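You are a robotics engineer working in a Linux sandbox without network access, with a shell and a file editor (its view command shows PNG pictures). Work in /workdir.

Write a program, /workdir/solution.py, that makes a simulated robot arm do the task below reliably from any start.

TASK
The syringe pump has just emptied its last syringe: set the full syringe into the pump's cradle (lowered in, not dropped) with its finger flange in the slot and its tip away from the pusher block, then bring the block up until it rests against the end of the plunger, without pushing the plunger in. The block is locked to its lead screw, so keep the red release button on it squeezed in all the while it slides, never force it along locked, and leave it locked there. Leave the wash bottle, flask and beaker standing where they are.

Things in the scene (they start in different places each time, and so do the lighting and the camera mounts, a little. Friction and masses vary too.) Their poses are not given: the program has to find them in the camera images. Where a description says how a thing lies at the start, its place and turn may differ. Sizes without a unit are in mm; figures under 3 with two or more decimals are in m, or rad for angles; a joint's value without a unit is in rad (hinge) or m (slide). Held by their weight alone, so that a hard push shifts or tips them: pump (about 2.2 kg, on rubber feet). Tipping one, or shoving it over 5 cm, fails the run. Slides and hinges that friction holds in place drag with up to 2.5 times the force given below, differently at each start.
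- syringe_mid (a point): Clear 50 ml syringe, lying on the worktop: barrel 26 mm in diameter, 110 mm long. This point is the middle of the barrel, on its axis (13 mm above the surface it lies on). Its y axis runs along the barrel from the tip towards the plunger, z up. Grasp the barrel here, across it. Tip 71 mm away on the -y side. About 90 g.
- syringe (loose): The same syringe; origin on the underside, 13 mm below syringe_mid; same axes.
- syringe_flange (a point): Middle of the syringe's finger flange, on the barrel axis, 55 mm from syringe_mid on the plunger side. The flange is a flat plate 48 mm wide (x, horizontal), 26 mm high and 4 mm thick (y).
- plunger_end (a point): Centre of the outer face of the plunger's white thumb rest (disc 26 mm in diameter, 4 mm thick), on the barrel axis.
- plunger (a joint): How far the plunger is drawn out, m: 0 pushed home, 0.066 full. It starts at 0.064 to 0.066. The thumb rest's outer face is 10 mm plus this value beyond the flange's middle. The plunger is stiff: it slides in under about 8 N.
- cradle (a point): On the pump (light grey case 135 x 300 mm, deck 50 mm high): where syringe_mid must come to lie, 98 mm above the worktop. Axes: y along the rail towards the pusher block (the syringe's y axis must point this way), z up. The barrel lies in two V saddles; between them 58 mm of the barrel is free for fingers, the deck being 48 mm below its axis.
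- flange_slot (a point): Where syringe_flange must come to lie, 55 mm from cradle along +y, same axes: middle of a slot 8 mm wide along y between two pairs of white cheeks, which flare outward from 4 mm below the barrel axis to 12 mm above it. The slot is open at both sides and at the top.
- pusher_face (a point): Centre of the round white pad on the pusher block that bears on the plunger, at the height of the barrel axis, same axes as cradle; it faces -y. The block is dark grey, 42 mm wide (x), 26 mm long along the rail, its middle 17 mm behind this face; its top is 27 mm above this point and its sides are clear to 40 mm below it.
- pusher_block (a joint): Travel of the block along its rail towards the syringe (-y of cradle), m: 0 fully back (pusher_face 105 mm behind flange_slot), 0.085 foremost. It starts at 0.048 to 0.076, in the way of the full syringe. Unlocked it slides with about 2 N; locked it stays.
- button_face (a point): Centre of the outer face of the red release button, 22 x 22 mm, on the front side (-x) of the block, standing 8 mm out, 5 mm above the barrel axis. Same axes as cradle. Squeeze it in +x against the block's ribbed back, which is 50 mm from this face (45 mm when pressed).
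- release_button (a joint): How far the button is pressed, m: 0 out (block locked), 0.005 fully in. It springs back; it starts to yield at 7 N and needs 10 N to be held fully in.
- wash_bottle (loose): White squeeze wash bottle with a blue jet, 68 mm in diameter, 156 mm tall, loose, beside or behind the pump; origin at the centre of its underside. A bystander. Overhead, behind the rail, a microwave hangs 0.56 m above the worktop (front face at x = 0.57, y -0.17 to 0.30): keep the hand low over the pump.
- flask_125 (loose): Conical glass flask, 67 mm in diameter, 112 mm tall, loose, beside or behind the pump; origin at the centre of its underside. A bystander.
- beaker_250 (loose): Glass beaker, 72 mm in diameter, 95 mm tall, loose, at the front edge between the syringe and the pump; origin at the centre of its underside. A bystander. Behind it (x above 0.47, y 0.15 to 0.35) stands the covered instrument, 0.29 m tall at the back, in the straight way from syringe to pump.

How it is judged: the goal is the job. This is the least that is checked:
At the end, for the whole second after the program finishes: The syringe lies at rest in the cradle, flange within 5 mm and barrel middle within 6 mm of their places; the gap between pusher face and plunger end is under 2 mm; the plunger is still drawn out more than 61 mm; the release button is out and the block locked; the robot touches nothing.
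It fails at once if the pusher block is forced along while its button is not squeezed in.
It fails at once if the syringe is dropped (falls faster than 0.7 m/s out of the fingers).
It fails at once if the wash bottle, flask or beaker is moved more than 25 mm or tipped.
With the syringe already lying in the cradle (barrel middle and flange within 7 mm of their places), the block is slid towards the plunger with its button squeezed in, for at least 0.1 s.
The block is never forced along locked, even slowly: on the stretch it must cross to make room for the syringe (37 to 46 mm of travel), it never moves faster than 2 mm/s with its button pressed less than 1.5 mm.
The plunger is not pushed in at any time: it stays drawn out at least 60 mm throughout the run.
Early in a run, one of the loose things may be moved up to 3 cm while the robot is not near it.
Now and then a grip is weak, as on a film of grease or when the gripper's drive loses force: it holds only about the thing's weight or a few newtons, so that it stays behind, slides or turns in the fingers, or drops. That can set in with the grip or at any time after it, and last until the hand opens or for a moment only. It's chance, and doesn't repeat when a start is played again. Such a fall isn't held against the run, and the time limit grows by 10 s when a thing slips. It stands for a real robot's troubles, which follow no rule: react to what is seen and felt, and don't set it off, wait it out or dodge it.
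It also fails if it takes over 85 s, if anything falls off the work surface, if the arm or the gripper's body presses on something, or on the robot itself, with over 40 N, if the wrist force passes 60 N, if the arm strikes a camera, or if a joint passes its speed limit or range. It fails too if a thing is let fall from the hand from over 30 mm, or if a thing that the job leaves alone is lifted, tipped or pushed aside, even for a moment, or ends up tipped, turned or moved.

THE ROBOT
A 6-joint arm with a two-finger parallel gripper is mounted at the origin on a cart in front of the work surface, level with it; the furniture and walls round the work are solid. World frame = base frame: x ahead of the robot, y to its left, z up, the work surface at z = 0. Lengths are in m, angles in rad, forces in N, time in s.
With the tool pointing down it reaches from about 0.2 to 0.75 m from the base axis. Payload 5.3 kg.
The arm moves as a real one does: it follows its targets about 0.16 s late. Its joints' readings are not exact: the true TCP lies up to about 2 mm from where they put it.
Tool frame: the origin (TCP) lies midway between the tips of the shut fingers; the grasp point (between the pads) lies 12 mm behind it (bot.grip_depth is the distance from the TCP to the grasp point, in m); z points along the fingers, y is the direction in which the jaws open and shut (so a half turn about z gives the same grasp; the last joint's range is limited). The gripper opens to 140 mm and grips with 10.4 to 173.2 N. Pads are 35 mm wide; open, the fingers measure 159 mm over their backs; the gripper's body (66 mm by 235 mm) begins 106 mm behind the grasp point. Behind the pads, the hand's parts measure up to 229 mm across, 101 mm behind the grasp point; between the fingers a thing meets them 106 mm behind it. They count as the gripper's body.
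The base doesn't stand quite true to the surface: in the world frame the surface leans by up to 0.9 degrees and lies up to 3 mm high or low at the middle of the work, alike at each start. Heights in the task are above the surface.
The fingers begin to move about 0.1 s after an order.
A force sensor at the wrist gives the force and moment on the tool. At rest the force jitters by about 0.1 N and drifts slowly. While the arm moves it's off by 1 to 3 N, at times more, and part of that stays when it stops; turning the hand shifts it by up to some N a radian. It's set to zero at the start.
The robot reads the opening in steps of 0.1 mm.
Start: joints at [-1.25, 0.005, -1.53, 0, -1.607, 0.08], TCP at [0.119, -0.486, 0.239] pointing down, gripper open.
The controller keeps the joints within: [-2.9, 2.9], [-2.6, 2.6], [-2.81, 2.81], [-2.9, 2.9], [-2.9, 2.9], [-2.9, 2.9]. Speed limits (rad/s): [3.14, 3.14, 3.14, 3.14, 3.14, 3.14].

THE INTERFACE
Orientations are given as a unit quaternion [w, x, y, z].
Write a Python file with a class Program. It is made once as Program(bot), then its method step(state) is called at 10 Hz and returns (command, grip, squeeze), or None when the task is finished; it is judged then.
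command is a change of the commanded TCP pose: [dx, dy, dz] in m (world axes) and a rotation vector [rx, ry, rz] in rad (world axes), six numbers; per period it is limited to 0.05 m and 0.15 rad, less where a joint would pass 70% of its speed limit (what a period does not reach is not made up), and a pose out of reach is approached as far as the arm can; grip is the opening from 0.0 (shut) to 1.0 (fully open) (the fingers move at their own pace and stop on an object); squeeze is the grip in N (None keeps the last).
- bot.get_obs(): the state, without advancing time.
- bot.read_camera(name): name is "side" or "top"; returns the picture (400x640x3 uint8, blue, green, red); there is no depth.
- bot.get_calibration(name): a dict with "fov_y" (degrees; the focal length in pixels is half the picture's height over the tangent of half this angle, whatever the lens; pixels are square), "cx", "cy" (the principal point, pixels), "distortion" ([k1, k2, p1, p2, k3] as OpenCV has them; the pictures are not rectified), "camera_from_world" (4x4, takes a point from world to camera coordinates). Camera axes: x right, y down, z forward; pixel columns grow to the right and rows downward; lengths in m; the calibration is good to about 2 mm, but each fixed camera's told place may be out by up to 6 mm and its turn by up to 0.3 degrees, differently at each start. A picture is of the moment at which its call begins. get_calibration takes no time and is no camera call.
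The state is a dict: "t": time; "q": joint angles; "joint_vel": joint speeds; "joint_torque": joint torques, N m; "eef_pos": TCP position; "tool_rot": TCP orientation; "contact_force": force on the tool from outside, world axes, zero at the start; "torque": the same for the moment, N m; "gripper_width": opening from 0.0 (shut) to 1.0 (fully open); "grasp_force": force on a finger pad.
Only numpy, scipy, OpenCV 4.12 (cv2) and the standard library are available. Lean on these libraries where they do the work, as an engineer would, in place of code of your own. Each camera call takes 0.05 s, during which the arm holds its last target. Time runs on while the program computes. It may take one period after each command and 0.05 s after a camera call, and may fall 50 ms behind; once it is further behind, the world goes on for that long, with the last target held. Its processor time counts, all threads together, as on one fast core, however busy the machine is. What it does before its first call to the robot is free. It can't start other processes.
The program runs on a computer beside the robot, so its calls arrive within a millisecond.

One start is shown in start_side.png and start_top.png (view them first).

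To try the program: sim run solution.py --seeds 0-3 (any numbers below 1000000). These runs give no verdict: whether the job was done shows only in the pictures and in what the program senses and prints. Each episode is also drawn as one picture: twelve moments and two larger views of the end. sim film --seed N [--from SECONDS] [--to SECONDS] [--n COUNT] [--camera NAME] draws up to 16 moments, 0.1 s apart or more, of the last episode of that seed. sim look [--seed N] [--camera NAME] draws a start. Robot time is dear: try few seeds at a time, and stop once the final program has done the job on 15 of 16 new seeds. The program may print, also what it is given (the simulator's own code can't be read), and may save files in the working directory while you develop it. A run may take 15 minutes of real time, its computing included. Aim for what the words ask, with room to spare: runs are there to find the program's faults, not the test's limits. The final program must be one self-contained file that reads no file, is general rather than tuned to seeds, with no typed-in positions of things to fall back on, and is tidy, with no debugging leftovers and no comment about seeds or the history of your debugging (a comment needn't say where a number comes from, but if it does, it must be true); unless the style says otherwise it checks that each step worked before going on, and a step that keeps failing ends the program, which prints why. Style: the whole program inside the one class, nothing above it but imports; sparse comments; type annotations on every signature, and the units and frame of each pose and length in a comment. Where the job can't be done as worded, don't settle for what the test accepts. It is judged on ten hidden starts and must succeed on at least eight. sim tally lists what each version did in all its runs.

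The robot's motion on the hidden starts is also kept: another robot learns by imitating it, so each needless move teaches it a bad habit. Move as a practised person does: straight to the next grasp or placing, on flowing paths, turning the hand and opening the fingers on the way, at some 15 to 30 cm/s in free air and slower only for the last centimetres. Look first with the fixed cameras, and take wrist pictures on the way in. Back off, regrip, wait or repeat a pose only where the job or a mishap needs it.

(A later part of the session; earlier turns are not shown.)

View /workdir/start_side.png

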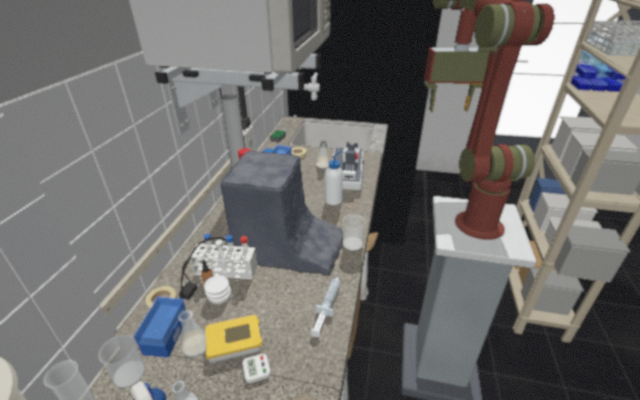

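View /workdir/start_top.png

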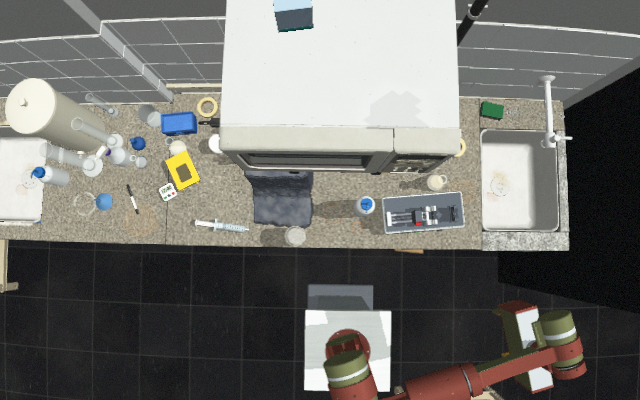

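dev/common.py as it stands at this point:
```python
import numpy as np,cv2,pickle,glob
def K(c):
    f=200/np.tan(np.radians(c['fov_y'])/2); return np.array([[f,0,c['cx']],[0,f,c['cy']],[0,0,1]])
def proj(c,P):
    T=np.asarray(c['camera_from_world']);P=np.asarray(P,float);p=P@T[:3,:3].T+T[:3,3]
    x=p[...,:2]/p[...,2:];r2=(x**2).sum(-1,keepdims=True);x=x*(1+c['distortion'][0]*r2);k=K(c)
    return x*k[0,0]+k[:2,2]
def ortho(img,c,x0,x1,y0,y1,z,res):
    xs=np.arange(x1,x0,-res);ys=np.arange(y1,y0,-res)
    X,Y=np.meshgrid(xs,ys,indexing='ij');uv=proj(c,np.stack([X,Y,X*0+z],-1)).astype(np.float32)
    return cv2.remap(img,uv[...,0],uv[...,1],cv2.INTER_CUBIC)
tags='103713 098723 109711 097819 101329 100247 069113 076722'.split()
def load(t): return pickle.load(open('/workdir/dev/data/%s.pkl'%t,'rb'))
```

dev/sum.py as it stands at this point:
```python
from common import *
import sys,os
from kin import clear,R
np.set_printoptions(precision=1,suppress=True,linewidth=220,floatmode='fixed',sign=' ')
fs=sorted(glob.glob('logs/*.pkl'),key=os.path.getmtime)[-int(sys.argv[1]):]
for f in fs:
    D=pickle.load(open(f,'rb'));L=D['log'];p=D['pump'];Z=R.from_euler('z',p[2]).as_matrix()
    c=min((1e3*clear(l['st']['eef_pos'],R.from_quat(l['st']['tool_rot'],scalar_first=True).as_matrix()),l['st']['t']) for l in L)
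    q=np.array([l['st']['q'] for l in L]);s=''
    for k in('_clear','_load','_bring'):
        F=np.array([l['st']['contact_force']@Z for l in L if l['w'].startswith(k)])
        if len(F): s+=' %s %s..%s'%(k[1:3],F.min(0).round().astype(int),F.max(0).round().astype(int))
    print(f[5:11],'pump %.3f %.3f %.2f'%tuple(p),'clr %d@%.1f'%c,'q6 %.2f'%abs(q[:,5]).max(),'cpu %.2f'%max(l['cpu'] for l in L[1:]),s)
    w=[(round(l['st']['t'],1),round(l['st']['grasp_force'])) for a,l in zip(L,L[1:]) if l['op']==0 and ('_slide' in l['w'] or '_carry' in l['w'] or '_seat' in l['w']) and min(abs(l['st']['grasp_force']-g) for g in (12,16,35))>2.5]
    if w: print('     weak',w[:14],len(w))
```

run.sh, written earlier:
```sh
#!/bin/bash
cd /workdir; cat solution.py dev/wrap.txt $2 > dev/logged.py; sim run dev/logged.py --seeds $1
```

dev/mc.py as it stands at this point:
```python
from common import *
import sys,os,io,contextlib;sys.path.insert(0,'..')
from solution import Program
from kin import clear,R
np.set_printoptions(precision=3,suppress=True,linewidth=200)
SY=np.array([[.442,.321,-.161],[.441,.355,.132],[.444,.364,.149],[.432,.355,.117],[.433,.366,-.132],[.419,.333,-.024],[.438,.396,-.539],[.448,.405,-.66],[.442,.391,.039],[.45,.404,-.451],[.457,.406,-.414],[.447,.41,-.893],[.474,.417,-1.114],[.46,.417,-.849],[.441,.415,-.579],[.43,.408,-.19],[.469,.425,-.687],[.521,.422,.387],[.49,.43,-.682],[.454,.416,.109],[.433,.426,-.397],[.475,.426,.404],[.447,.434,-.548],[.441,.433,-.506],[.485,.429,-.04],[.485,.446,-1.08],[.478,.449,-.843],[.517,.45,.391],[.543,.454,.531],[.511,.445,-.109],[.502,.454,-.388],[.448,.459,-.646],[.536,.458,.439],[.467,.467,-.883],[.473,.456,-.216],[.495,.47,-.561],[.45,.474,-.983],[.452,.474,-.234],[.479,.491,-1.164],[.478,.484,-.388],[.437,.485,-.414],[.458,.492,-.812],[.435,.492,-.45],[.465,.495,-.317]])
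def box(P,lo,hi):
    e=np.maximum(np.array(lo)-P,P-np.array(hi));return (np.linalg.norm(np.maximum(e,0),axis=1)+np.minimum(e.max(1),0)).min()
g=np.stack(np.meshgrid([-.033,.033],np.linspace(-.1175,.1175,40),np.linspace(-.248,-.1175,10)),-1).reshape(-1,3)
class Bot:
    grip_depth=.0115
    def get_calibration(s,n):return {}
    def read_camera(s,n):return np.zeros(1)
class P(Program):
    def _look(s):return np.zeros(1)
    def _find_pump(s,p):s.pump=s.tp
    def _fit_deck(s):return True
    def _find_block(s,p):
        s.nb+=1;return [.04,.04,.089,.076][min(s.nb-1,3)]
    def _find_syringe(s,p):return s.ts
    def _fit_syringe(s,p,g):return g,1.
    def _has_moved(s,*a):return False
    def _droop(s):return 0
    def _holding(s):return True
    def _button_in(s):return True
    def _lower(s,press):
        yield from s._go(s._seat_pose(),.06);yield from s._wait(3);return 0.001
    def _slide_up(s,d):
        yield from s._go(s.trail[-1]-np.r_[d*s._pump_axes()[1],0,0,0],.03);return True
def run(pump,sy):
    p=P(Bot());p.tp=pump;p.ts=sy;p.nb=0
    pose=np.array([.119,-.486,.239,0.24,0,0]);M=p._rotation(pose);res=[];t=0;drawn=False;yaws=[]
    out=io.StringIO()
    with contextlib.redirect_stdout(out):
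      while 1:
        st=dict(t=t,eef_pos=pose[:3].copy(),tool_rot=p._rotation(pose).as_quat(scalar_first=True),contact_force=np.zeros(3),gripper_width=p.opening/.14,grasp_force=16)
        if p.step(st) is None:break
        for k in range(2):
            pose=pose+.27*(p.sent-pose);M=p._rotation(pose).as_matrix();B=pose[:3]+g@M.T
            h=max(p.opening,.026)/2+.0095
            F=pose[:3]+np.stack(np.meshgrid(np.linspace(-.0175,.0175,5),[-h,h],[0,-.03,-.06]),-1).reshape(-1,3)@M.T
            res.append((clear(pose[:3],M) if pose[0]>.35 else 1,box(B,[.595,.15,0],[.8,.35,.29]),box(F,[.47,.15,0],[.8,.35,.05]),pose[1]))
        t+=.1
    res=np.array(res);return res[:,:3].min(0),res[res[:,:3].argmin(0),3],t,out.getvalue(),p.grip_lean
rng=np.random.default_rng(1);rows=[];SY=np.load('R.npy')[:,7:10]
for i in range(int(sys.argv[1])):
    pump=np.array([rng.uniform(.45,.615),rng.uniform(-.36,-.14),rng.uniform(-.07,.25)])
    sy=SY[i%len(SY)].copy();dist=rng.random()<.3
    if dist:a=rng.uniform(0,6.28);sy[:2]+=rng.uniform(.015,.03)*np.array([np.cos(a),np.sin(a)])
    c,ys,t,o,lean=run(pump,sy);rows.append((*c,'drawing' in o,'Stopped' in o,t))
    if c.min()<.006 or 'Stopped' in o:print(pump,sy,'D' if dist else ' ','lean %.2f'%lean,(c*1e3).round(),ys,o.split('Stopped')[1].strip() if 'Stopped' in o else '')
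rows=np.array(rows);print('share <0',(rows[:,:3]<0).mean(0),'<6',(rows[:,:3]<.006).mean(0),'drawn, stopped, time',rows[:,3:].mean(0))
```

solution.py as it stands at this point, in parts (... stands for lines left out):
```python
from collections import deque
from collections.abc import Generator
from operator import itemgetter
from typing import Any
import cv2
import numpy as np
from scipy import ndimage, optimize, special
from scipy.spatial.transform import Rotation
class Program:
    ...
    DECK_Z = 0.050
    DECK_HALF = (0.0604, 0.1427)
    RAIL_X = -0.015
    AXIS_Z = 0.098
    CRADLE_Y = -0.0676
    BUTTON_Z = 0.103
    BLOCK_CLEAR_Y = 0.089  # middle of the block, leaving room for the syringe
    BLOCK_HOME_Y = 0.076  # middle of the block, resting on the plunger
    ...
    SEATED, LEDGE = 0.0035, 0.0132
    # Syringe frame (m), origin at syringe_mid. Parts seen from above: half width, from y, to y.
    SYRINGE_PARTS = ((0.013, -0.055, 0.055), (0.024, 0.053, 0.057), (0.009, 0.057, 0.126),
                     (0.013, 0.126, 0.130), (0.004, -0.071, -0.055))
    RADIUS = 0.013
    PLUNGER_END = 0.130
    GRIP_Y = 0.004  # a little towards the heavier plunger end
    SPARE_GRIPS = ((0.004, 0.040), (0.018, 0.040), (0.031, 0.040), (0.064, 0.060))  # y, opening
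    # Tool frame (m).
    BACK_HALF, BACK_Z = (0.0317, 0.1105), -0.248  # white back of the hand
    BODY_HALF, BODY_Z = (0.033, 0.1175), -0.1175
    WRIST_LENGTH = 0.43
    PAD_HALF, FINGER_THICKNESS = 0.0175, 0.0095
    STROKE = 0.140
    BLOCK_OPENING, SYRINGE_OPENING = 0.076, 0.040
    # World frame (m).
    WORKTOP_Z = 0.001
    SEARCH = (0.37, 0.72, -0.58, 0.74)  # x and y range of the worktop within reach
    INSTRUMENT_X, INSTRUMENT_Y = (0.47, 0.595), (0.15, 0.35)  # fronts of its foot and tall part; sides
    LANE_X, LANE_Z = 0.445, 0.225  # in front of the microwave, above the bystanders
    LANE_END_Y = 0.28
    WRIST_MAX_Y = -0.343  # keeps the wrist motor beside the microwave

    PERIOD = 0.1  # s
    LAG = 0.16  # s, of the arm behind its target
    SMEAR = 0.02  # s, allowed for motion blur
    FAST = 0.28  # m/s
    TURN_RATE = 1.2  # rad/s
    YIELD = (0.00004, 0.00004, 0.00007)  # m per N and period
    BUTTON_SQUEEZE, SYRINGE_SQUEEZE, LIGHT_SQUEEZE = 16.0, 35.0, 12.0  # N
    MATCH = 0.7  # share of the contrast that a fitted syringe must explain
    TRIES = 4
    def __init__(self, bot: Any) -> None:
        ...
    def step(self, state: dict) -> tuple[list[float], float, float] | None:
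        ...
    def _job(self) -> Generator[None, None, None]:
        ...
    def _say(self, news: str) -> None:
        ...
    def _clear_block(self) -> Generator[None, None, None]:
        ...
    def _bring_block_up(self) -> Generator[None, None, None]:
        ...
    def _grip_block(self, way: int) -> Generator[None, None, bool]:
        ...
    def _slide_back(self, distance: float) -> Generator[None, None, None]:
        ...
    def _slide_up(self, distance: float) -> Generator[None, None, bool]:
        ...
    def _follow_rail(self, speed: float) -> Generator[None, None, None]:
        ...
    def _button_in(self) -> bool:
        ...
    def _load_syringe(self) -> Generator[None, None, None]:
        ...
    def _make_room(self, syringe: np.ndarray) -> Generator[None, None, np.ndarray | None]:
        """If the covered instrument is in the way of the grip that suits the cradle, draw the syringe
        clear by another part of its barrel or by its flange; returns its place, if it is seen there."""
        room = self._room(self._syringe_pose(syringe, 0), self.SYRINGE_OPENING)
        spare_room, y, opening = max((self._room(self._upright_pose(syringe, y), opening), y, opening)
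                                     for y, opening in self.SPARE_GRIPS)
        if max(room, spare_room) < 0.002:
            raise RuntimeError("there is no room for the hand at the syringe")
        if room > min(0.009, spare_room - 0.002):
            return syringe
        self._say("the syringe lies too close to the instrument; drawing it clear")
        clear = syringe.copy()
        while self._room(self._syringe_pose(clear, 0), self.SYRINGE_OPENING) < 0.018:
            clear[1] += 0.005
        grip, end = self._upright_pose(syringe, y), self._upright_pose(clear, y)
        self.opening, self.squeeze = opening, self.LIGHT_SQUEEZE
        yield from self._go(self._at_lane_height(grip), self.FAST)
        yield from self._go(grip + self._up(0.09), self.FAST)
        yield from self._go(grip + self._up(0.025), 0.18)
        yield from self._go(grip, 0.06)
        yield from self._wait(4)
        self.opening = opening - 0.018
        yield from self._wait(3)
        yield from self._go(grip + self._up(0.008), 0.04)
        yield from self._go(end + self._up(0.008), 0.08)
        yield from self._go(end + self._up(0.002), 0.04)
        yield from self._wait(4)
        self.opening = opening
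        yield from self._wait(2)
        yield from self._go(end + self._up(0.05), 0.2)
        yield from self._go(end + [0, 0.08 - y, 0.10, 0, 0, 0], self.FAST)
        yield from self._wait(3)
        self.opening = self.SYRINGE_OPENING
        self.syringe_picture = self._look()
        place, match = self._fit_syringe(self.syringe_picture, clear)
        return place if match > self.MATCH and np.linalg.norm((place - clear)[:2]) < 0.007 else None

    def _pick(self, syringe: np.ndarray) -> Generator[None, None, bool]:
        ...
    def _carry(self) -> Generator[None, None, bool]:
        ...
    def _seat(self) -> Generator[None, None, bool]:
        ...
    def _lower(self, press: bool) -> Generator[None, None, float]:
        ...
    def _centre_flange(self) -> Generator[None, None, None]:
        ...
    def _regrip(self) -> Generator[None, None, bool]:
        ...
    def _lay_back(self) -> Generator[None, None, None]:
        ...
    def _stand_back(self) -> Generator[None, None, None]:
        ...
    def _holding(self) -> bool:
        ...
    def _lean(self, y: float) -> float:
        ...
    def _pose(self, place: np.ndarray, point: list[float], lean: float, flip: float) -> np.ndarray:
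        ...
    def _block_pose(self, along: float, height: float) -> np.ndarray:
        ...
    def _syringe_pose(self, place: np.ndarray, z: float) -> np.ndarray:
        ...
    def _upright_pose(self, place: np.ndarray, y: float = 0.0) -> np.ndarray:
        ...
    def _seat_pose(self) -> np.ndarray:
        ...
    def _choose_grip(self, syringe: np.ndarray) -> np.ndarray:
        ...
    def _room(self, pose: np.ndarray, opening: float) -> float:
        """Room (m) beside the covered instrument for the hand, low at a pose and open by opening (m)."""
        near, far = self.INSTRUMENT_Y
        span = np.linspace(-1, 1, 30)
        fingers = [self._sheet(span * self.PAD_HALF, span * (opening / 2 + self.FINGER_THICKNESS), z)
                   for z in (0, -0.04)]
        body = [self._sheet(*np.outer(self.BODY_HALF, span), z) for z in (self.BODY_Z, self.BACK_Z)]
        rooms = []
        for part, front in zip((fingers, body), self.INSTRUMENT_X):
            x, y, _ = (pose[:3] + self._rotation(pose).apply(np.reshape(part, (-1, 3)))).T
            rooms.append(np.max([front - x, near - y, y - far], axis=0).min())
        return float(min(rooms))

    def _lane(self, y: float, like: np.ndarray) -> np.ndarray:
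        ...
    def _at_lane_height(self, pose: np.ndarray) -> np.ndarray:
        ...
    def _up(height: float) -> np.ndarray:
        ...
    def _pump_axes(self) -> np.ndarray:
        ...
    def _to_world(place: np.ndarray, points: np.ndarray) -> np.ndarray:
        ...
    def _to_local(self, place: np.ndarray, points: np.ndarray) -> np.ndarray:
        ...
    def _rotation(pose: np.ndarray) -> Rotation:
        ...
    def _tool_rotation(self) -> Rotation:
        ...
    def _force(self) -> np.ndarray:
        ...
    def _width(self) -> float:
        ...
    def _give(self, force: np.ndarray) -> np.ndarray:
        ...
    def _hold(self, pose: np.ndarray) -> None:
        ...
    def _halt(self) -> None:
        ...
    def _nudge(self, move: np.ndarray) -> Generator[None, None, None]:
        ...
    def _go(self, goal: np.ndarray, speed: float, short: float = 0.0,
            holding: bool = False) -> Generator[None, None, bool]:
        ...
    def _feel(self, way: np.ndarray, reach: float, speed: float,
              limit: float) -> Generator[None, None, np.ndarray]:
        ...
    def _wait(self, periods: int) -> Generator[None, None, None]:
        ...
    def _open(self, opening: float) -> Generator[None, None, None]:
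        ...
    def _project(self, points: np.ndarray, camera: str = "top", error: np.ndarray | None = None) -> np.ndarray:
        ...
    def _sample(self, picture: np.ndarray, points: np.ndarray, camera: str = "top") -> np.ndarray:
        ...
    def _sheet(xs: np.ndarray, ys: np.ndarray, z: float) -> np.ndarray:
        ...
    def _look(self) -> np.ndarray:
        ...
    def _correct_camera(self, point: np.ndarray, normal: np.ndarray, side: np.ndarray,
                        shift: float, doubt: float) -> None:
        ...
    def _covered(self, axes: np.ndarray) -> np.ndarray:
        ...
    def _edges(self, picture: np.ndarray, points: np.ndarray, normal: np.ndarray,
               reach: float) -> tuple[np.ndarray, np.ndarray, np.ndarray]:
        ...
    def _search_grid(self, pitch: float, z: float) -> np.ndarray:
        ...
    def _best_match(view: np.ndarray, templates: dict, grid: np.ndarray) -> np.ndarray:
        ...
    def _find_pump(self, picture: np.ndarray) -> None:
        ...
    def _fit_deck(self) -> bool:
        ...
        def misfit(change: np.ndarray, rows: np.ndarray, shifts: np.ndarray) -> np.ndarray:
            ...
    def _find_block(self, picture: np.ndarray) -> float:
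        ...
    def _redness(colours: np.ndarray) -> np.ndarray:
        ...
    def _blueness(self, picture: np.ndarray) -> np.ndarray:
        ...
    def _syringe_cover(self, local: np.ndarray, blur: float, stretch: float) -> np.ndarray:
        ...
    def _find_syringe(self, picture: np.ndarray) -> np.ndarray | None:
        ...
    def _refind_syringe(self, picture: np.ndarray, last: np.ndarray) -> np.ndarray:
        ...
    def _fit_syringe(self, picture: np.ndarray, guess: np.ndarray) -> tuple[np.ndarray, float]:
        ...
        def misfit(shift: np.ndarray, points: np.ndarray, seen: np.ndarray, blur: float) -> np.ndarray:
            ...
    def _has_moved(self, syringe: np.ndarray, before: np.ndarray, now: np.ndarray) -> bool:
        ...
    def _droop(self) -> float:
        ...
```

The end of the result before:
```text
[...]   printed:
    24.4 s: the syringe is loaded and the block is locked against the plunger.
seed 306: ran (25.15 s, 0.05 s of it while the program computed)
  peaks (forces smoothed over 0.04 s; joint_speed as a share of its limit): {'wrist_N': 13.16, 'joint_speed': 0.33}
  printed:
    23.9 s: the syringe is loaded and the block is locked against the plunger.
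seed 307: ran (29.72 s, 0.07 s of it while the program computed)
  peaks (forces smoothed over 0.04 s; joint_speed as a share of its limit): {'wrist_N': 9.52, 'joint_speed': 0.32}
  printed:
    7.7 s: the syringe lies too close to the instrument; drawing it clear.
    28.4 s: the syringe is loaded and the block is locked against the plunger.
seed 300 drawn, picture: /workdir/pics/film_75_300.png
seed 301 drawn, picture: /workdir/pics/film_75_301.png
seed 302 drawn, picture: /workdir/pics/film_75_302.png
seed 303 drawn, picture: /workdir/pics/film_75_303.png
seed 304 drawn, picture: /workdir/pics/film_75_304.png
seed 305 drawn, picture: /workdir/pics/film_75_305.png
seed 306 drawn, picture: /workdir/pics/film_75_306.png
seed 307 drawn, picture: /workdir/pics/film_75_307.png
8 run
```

```bash
cd /workdir; dev/run.sh 304; cd dev; cat > d7.py <<'E'
from common import *
import sys,os;sys.path.insert(0,'..')
from solution import Program
np.set_printoptions(precision=3,suppress=True)
f=sorted(glob.glob('logs/*.pkl'),key=os.path.getmtime)[-1];D=pickle.load(open(f,'rb'));print(f,D['pump'])
p=Program(None);p.calibration=D['cal'];P=[x for x in D['pics'] if x[0]=='top'];p.camera_error=P[-1][3];o=[]
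for x in (P[0],P[3]):
    pic=np.dstack([x[2].astype(np.float32),np.zeros((400,640),np.float32)]);sy=p._find_syringe(pic);print(sy,p._fit_syringe(pic,sy)[1])
    im=p._sample(x[2],p._sheet(np.arange(.66,.36,-.0005),np.arange(.55,.1,-.0005),.013))
    cv2.rectangle(im,(400,0),(800,380),(0,0,255),1);o.append(im)
    print([(y,round(p._room(p._upright_pose(sy,y),op),4)) for y,op in ((-.036,.04),(-.02,.04),*p.SPARE_GRIPS,(.128,.04))])
cv2.imwrite('a.png',np.hstack(o))
E
python3 d7.py
```

View /workdir/dev/a.png

```text
seed 304: ran (8.95 s, 0.05 s of it while the program computed)
  peaks (forces smoothed over 0.04 s; joint_speed as a share of its limit): {'wrist_N': 8.6, 'joint_speed': 0.26}
  printed:
    tag 080449
    Stopped at 7.7 s: there is no room for the hand at the syringe.
seed 304 drawn, picture: /workdir/pics/film_76_304.png
1 run
logs/080449.pkl [ 0.472 -0.255  0.133]
[ 0.484  0.417 -1.045] 0.9589302072663878
[(-0.036, 0.0159), (-0.02, 0.0228), (0.004, 0.0202), (0.018, 0.0081), (0.031, -0.0025), (0.064, -0.0022), (0.128, 0.0131)]
[ 0.51   0.407 -1.044] 0.9558807757524774
[(-0.036, 0.0049), (-0.02, 0.0129), (0.004, -0.0065), (0.018, -0.0186), (0.031, -0.0181), (0.064, -0.0184), (0.128, 0.0035)]
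```

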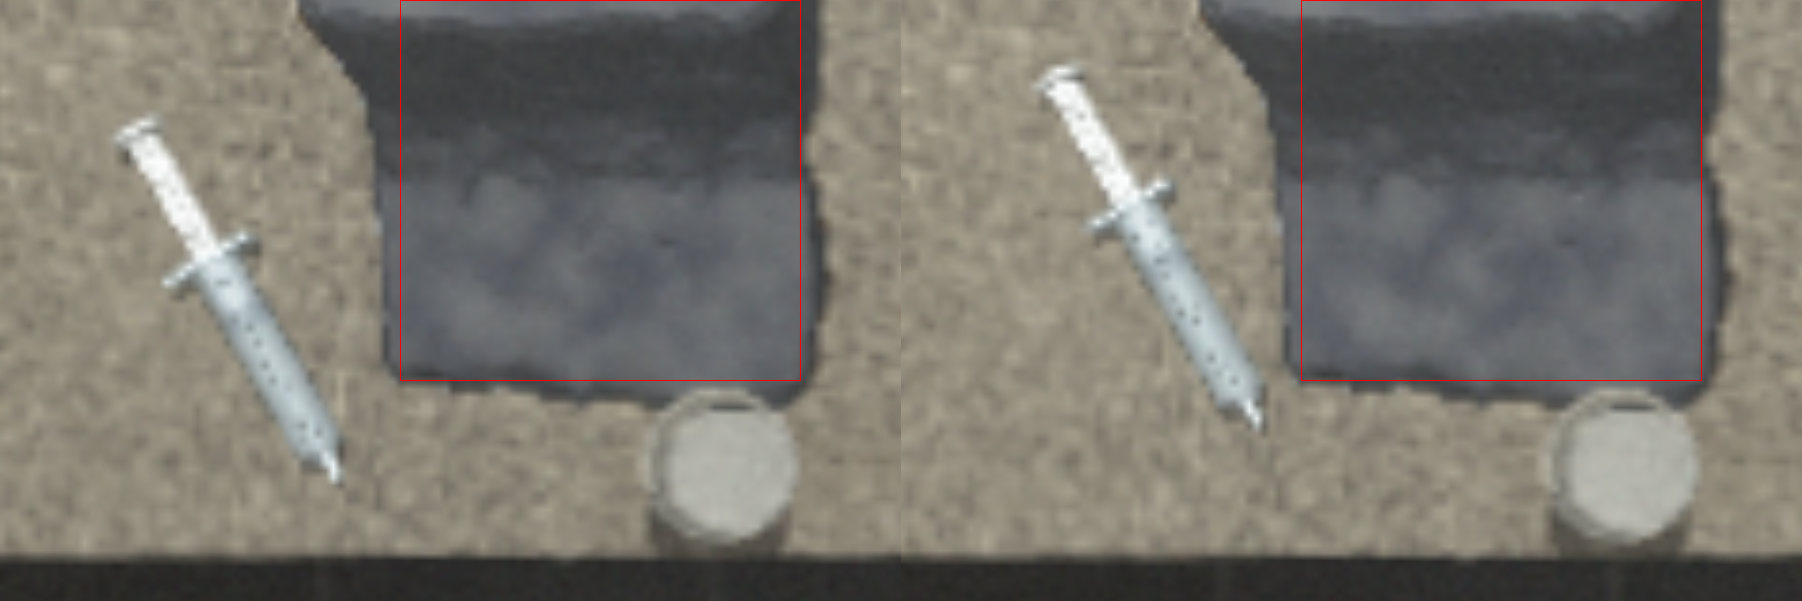

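```bash
cd /workdir; python3 - <<'E'
s=open('/workdir/solution.py').read()
def rep(a,b):
    global s
    assert s.count(a)==1,a
    s=s.replace(a,b)
rep("""    SPARE_GRIPS = ((0.004, 0.040), (0.018, 0.040), (0.031, 0.040), (0.064, 0.060))  # y, opening
""","""    SPARE_GRIPS = (*((y / 1000, 0.038) for y in range(-40, 33, 6)), (0.064, 0.060))  # y, opening
""")
rep("self.opening = opening - 0.018","self.opening = opening - 0.016")
open('/workdir/solution.py','w').write(s)
E
cd dev; cat > mc4.py <<'E'
import sys;sys.path.insert(0,'..')
import numpy as np
from solution import Program
np.set_printoptions(precision=3,suppress=True)
R=np.load('R.npy');rng=np.random.default_rng(0);p=Program(None);out=[]
for r in R:
  for a in np.arange(8)*.785:
    sy=r[7:10]+[.028*np.cos(a),.028*np.sin(a),0]
    p.pump=r[:3];p.grip_lean=p._lean(p.CRADLE_Y)
    room=p._room(p._syringe_pose(sy,0),.04)
    if room>.009:out.append(0);continue
    sp=max((p._room(p._upright_pose(sy,y),o),y) for y,o in p.SPARE_GRIPS)
    # starts in which the syringe itself would overlap the instrument cannot occur
    pts=p._to_world(sy,np.array([[.013,y,0] for y in np.linspace(-.055,.055,12)]+[[0,-.071,0],[.024,.055,0]]))
    if np.max([.47-pts[:,0],pts[:,1]-.35],axis=0).min()<0:continue
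    out.append(1 if sp[0]>.005 else 2 if max(sp[0],room)>.002 else 3)
    if out[-1]>1:print(sy,round(room,3),np.array(sp))
print(np.bincount(out)/len(out))
E
python3 mc4.py; sed -i 's/dist=rng.random()<.3/dist=True/' mc.py; python3 mc.py 500
```

```text
[ 0.49   0.402 -0.682] -0.002 [ 0.004 -0.022]
[ 0.524  0.382 -1.404] 0.001 [0.004 0.014]
[ 0.506  0.411 -0.753] -0.007 [ 0.004 -0.034]
[ 0.494  0.384 -0.873] 0.002 [-0.001  0.002]
[ 0.475  0.378 -0.61 ] 0.0 [0.001 0.008]
[ 0.472  0.368 -0.888] -0.012 [0.001 0.026]
[ 0.446  0.312 -0.31 ] -0.011 [ 0.004 -0.04 ]
[ 0.483  0.387 -0.849] 0.004 [0.005 0.002]
[ 0.498  0.404 -0.676] -0.006 [0.005 0.064]
[0.888 0.104 0.005 0.003]
[ 0.574 -0.242  0.036] [ 0.447  0.302 -0.161] D lean 0.08 [ 20.  61. 172.] [-0.099  0.207  0.168] at 7.9 s: there is no room for the hand at the syringe.
[ 0.472 -0.275  0.039] [ 0.461  0.357 -0.539] D lean 0.00 [ 27.  69. 173.] [-0.126  0.226  0.165] at 7.9 s: there is no room for the hand at the syringe.
[ 0.586 -0.196 -0.029] [ 0.475  0.359 -0.873] D lean 0.19 [ 29.  90. 170.] [-0.057  0.232  0.169] at 8.5 s: there is no room for the hand at the syringe.
[ 0.606 -0.147  0.248] [ 0.473  0.347 -0.31 ] D lean 0.30 [ 13.  60. 170.] [-0.021  0.209  0.17 ] at 7.9 s: there is no room for the hand at the syringe.
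[ 0.546 -0.344  0.129] [ 0.443  0.304 -0.161] D lean 0.00 [25. 37.  3.] [-0.158  0.263  0.264] 
[ 0.543 -0.154 -0.064] [ 0.544  0.388 -1.404] D lean 0.29 [28.  4.  6.] [-0.168  0.388  0.389] 
[ 0.459 -0.223  0.131] [ 0.529  0.439 -1.305] D lean 0.12 [25.  3. 56.] [-0.231  0.439  0.44 ] 
[ 0.551 -0.158  0.115] [ 0.499  0.411 -0.735] D lean 0.27 [19. -4. 25.] [-0.174  0.411  0.415] 
[ 0.555 -0.248  0.08 ] [ 0.479  0.377 -0.873] D lean 0.06 [21.  5.  2.] [-0.255  0.418  0.386] 
[ 0.512 -0.297  0.116] [ 0.453  0.321 -0.31 ] D lean 0.00 [23. 21.  3.] [-0.148  0.416  0.382] 
[ 0.525 -0.275  0.05 ] [ 0.5    0.395 -0.849] D lean 0.00 [ 22.  93. 173.] [-0.131  0.218  0.17 ] at 7.9 s: there is no room for the hand at the syringe.
share <0 [0.    0.002 0.   ] <6 [0.    0.008 0.008] drawn, stopped, time [ 0.142  0.01  21.053]
```

```bash
cd /workdir; python3 - <<'E'
s=open('/workdir/solution.py').read()
def rep(a,b):
    global s
    assert s.count(a)==1,a
    s=s.replace(a,b)
rep("""    INSTRUMENT_X, INSTRUMENT_Y = (0.47, 0.595), (0.15, 0.35)  # fronts of its foot and tall part; sides
""","""    INSTRUMENT_Y = (0.15, 0.35)
    INSTRUMENT_FRONTS = ((0.47, 0.12), (0.595, 0.0))  # of its foot and tall part: x at its +y side, dx/dy
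""")
rep("for part, front in zip((fingers, body), self.INSTRUMENT_X):","for part, (front, skew) in zip((fingers, body), self.INSTRUMENT_FRONTS):")
rep("np.max([front - x, near - y, y - far], axis=0)","np.max([front + skew * (y - far) - x, near - y, y - far], axis=0)")
open('/workdir/solution.py','w').write(s)
E
cd dev; python3 mc4.py | tail -1; cd ..; dev/run.sh 304,23; cd dev; python3 sum.py 2
```

```text
[0.889 0.103 0.005 0.004]
seed 304: ran (29.35 s)
  peaks (forces smoothed over 0.04 s; joint_speed as a share of its limit): {'wrist_N': 13.32, 'joint_speed': 0.33}
  printed:
    tag 080449
    7.6 s: the syringe lies too close to the instrument; drawing it clear.
    28.1 s: the syringe is loaded and the block is locked against the plunger.
seed 23: ran (30.21 s, 0.06 s of it while the program computed)
  peaks (forces smoothed over 0.04 s; joint_speed as a share of its limit): {'wrist_N': 9.59, 'joint_speed': 0.27}
  printed:
    tag 056219
    8.3 s: the syringe lies too close to the instrument; drawing it clear.
    28.9 s: the syringe is loaded and the block is locked against the plunger.
seed 23 drawn, picture: /workdir/pics/film_78_23.png
seed 304 drawn, picture: /workdir/pics/film_78_304.png
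2 run
080449 pump 0.474 -0.255 0.13 clr 25@18.9 q6 2.32 cpu 0.08  cl [-8 -3 -7]..[ 6  2  4] lo [-3 -3 -4]..[  4   3  11] br [ -9  -1 -13]..[ 5  7  7]
056219 pump 0.540 -0.350 -0.03 clr 28@18.7 q6 2.59 cpu 0.09  cl [-7 -4 -3]..[ 7  1  2] lo [-2 -3 -4]..[ 2  3  6] br [-9 -3 -5]..[ 5  6  5]
```

```bash
cd /workdir; sim run solution.py --seeds 400-407 | grep -v drawn
```

```text
seed 400: ran (26.0 s)
  peaks (forces smoothed over 0.04 s; joint_speed as a share of its limit): {'wrist_N': 12.03, 'joint_speed': 0.27}
  printed:
    24.7 s: the syringe is loaded and the block is locked against the plunger.
seed 401: ran (26.55 s, 0.05 s of it while the program computed)
  peaks (forces smoothed over 0.04 s; joint_speed as a share of its limit): {'wrist_N': 11.65, 'joint_speed': 0.34}
  printed:
    25.2 s: the syringe is loaded and the block is locked against the plunger.
seed 402: ran (26.45 s, 0.05 s of it while the program computed)
  peaks (forces smoothed over 0.04 s; joint_speed as a share of its limit): {'wrist_N': 9.48, 'joint_speed': 0.28}
  printed:
    25.1 s: the syringe is loaded and the block is locked against the plunger.
seed 403: ran (26.1 s)
  peaks (forces smoothed over 0.04 s; joint_speed as a share of its limit): {'wrist_N': 8.7, 'joint_speed': 0.33}
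  printed:
    24.8 s: the syringe is loaded and the block is locked against the plunger.
seed 404: ran (25.66 s, 0.06 s of it while the program computed)
  peaks (forces smoothed over 0.04 s; joint_speed as a share of its limit): {'wrist_N': 9.29, 'joint_speed': 0.35}
  printed:
    24.4 s: the syringe is loaded and the block is locked against the plunger.
seed 405: ran (25.75 s, 0.05 s of it while the program computed)
  peaks (forces smoothed over 0.04 s; joint_speed as a share of its limit): {'wrist_N': 9.56, 'joint_speed': 0.4}
  printed:
    24.4 s: the syringe is loaded and the block is locked against the plunger.
seed 406: ran (27.26 s, 0.06 s of it while the program computed)
  peaks (forces smoothed over 0.04 s; joint_speed as a share of its limit): {'wrist_N': 9.87, 'joint_speed': 0.26}
  printed:
    26.0 s: the syringe is loaded and the block is locked against the plunger.
seed 407: ran (24.2 s)
  peaks (forces smoothed over 0.04 s; joint_speed as a share of its limit): {'wrist_N': 10.98, 'joint_speed': 0.36}
  printed:
    22.9 s: the syringe is loaded and the block is locked against the plunger.
8 run
```

```bash
cd /workdir; sim run solution.py --seeds 408-415; sim tally
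```

```text
seed 408: ran (25.85 s, 0.05 s of it while the program computed)
  peaks (forces smoothed over 0.04 s; joint_speed as a share of its limit): {'wrist_N': 9.91, 'joint_speed': 0.27}
  printed:
    24.6 s: the syringe is loaded and the block is locked against the plunger.
seed 409: ran (31.95 s, 0.05 s of it while the program computed)
  peaks (forces smoothed over 0.04 s; joint_speed as a share of its limit): {'wrist_N': 20.29, 'joint_speed': 0.26}
  printed:
    16.2 s: the flange may not be in its slot; feeling for it.
    30.6 s: the syringe is loaded and the block is locked against the plunger.
seed 410: ran (24.26 s, 0.06 s of it while the program computed)
  peaks (forces smoothed over 0.04 s; joint_speed as a share of its limit): {'wrist_N': 11.26, 'joint_speed': 0.29}
  printed:
    23.0 s: the syringe is loaded and the block is locked against the plunger.
seed 411: ran (26.36 s, 0.06 s of it while the program computed)
  peaks (forces smoothed over 0.04 s; joint_speed as a share of its limit): {'wrist_N': 9.87, 'joint_speed': 0.3}
  printed:
    25.1 s: the syringe is loaded and the block is locked against the plunger.
seed 412: ran (30.42 s, 0.07 s of it while the program computed)
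  peaks (forces smoothed over 0.04 s; joint_speed as a share of its limit): {'wrist_N': 10.82, 'joint_speed': 0.3}
  printed:
    8.7 s: the syringe lies too close to the instrument; drawing it clear.
    29.1 s: the syringe is loaded and the block is locked against the plunger.
seed 413: ran (25.96 s, 0.06 s of it while the program computed)
  peaks (forces smoothed over 0.04 s; joint_speed as a share of its limit): {'wrist_N': 12.37, 'joint_speed': 0.33}
  printed:
    24.7 s: the syringe is loaded and the block is locked against the plunger.
seed 414: ran (25.2 s)
  peaks (forces smoothed over 0.04 s; joint_speed as a share of its limit): {'wrist_N': 9.6, 'joint_speed': 0.38}
  printed:
    23.9 s: the syringe is loaded and the block is locked against the plunger.
seed 415: ran (28.1 s)
  peaks (forces smoothed over 0.04 s; joint_speed as a share of its limit): {'wrist_N': 14.52, 'joint_speed': 0.33}
  printed:
    16.3 s: the syringe touches early; easing it down flat.
    17.8 s: the flange may not be in its slot; feeling for it.
    26.8 s: the syringe is loaded and the block is locked against the plunger.
seed 408 drawn, picture: /workdir/pics/film_94_408.png
seed 409 drawn, picture: /workdir/pics/film_94_409.png
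seed 410 drawn, picture: /workdir/pics/film_94_410.png
seed 411 drawn, picture: /workdir/pics/film_94_411.png
seed 412 drawn, picture: /workdir/pics/film_94_412.png
seed 413 drawn, picture: /workdir/pics/film_94_413.png
seed 414 drawn, picture: /workdir/pics/film_94_414.png
seed 415 drawn, picture: /workdir/pics/film_94_415.png
8 run
versions 1-11: 47 runs
version 12, dev/logged.py: 1 runs, on seeds 49; peak wrist force 14 N, highest fall 3 mm, largest shift of a thing to be left alone 8 mm
version 13, dev/logged.py: 1 runs, on seeds 37; peak wrist force 11 N, highest fall 181 mm, largest shift of a thing to be left alone 0 mm
version 14, dev/logged.py: 1 runs, on seeds 35; peak wrist force 18 N, highest fall 31 mm, largest shift of a thing to be left alone 0 mm
version 15, dev/logged.py: 1 runs, on seeds 34; peak wrist force 10 N, highest fall 7 mm, largest shift of a thing to be left alone 0 mm
version 16, dev/logged.py: 1 runs, on seeds 56; peak wrist force 12 N, highest fall 1 mm, largest shift of a thing to be left alone 0 mm
version 17, dev/logged.py: 2 runs, on seeds 41,44; peak wrist force 19 N, highest fall 0 mm, largest shift of a thing to be left alone 0 mm
version 18, solution.py: 8 runs, on seeds 100-107; peak wrist force 11 N, highest fall 0 mm, largest shift of a thing to be left alone 0 mm
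version 19, dev/logged.py: 1 runs, on seeds 105; peak wrist force 0 N, highest fall 0 mm, largest shift of a thing to be left alone 0 mm
version 20, dev/logged.py: 5 runs, on seeds 105,231,252,267,304; peak wrist force 12 N, highest fall 0 mm, largest shift of a thing to be left alone 0 mm
version 21, solution.py: 8 runs, on seeds 300-307; peak wrist force 13 N, highest fall 0 mm, largest shift of a thing to be left alone 0 mm
version 22, dev/logged.py: 2 runs, on seeds 23,304; peak wrist force 13 N, highest fall 0 mm, largest shift of a thing to be left alone 0 mm
version 23, solution.py as it stands: 16 runs, on seeds 400-415; peak wrist force 20 N, highest fall 0 mm, largest shift of a thing to be left alone 0 mm
```

```bash
cd /workdir; python3 -c "
import cv2,numpy as np,glob
o=[]
for s in range(400,416):
    im=cv2.imread(sorted(glob.glob('pics/film_*_%d.png'%s))[-1]);t=im[675:,:600][190:280,300:440]
    t=cv2.resize(t,None,fx=3.4,fy=3.4,interpolation=cv2.INTER_CUBIC);cv2.putText(t,str(s),(5,20),0,.7,(0,255,255),2);o.append(t)
cv2.imwrite('dev/a.png',np.vstack([np.hstack(o[i:i+4]) for i in range(0,16,4)]))"; grep -n -i "seed\|debug\|open(" solution.py | grep -v "_open("; wc -l solution.py
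```

View /workdir/dev/a.png

View /workdir/pics/film_94_409.png

```text
871 solution.py
```

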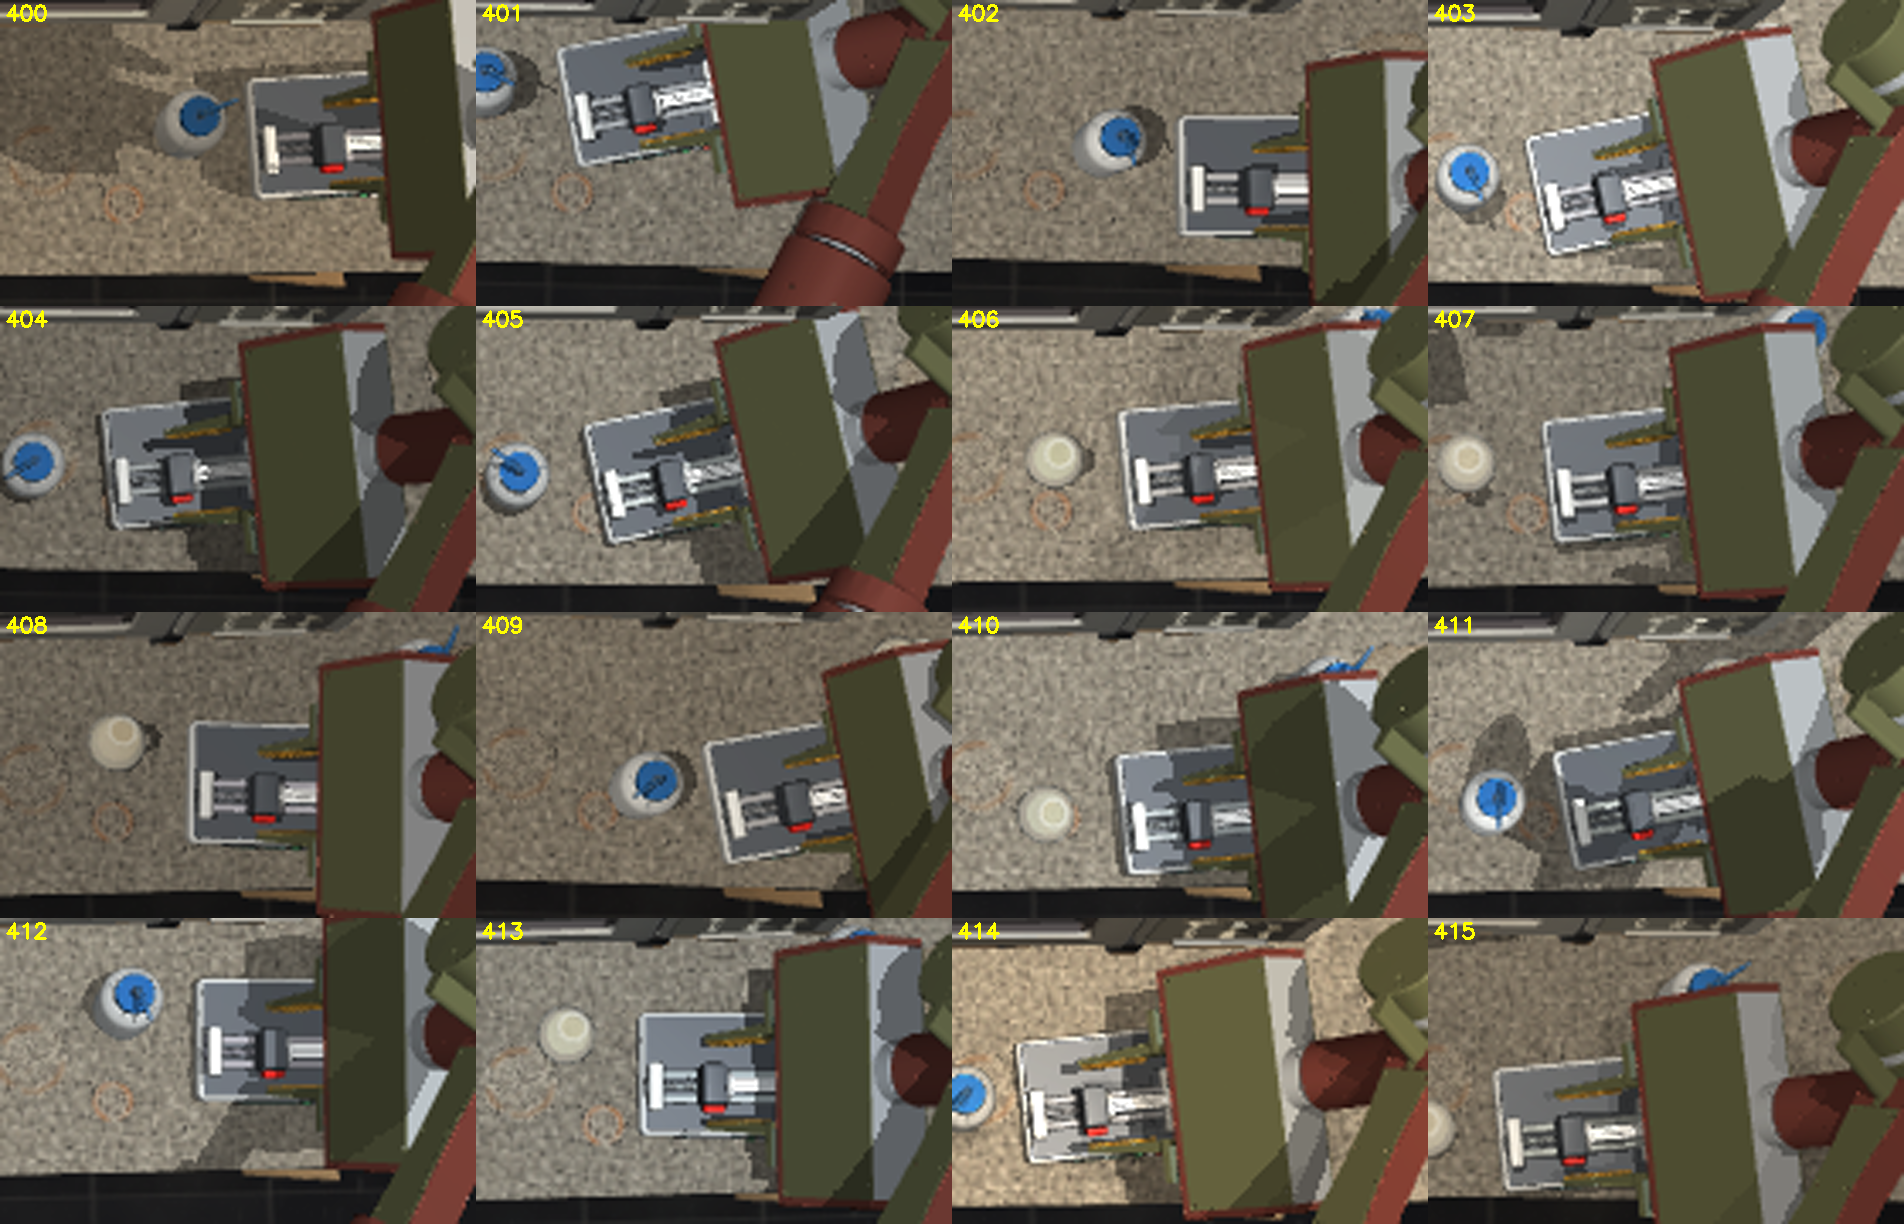

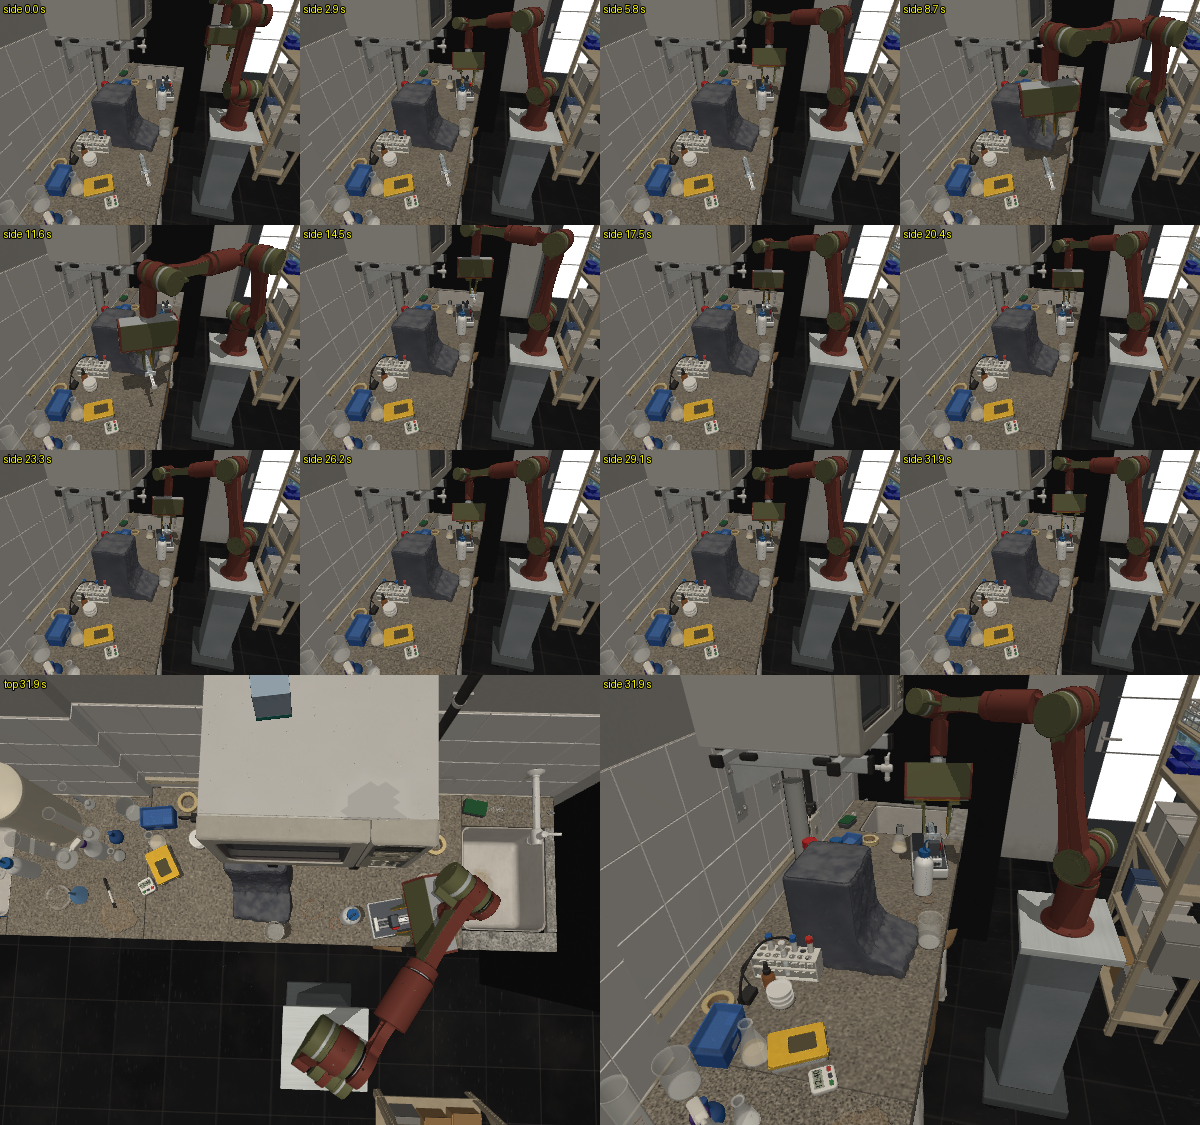

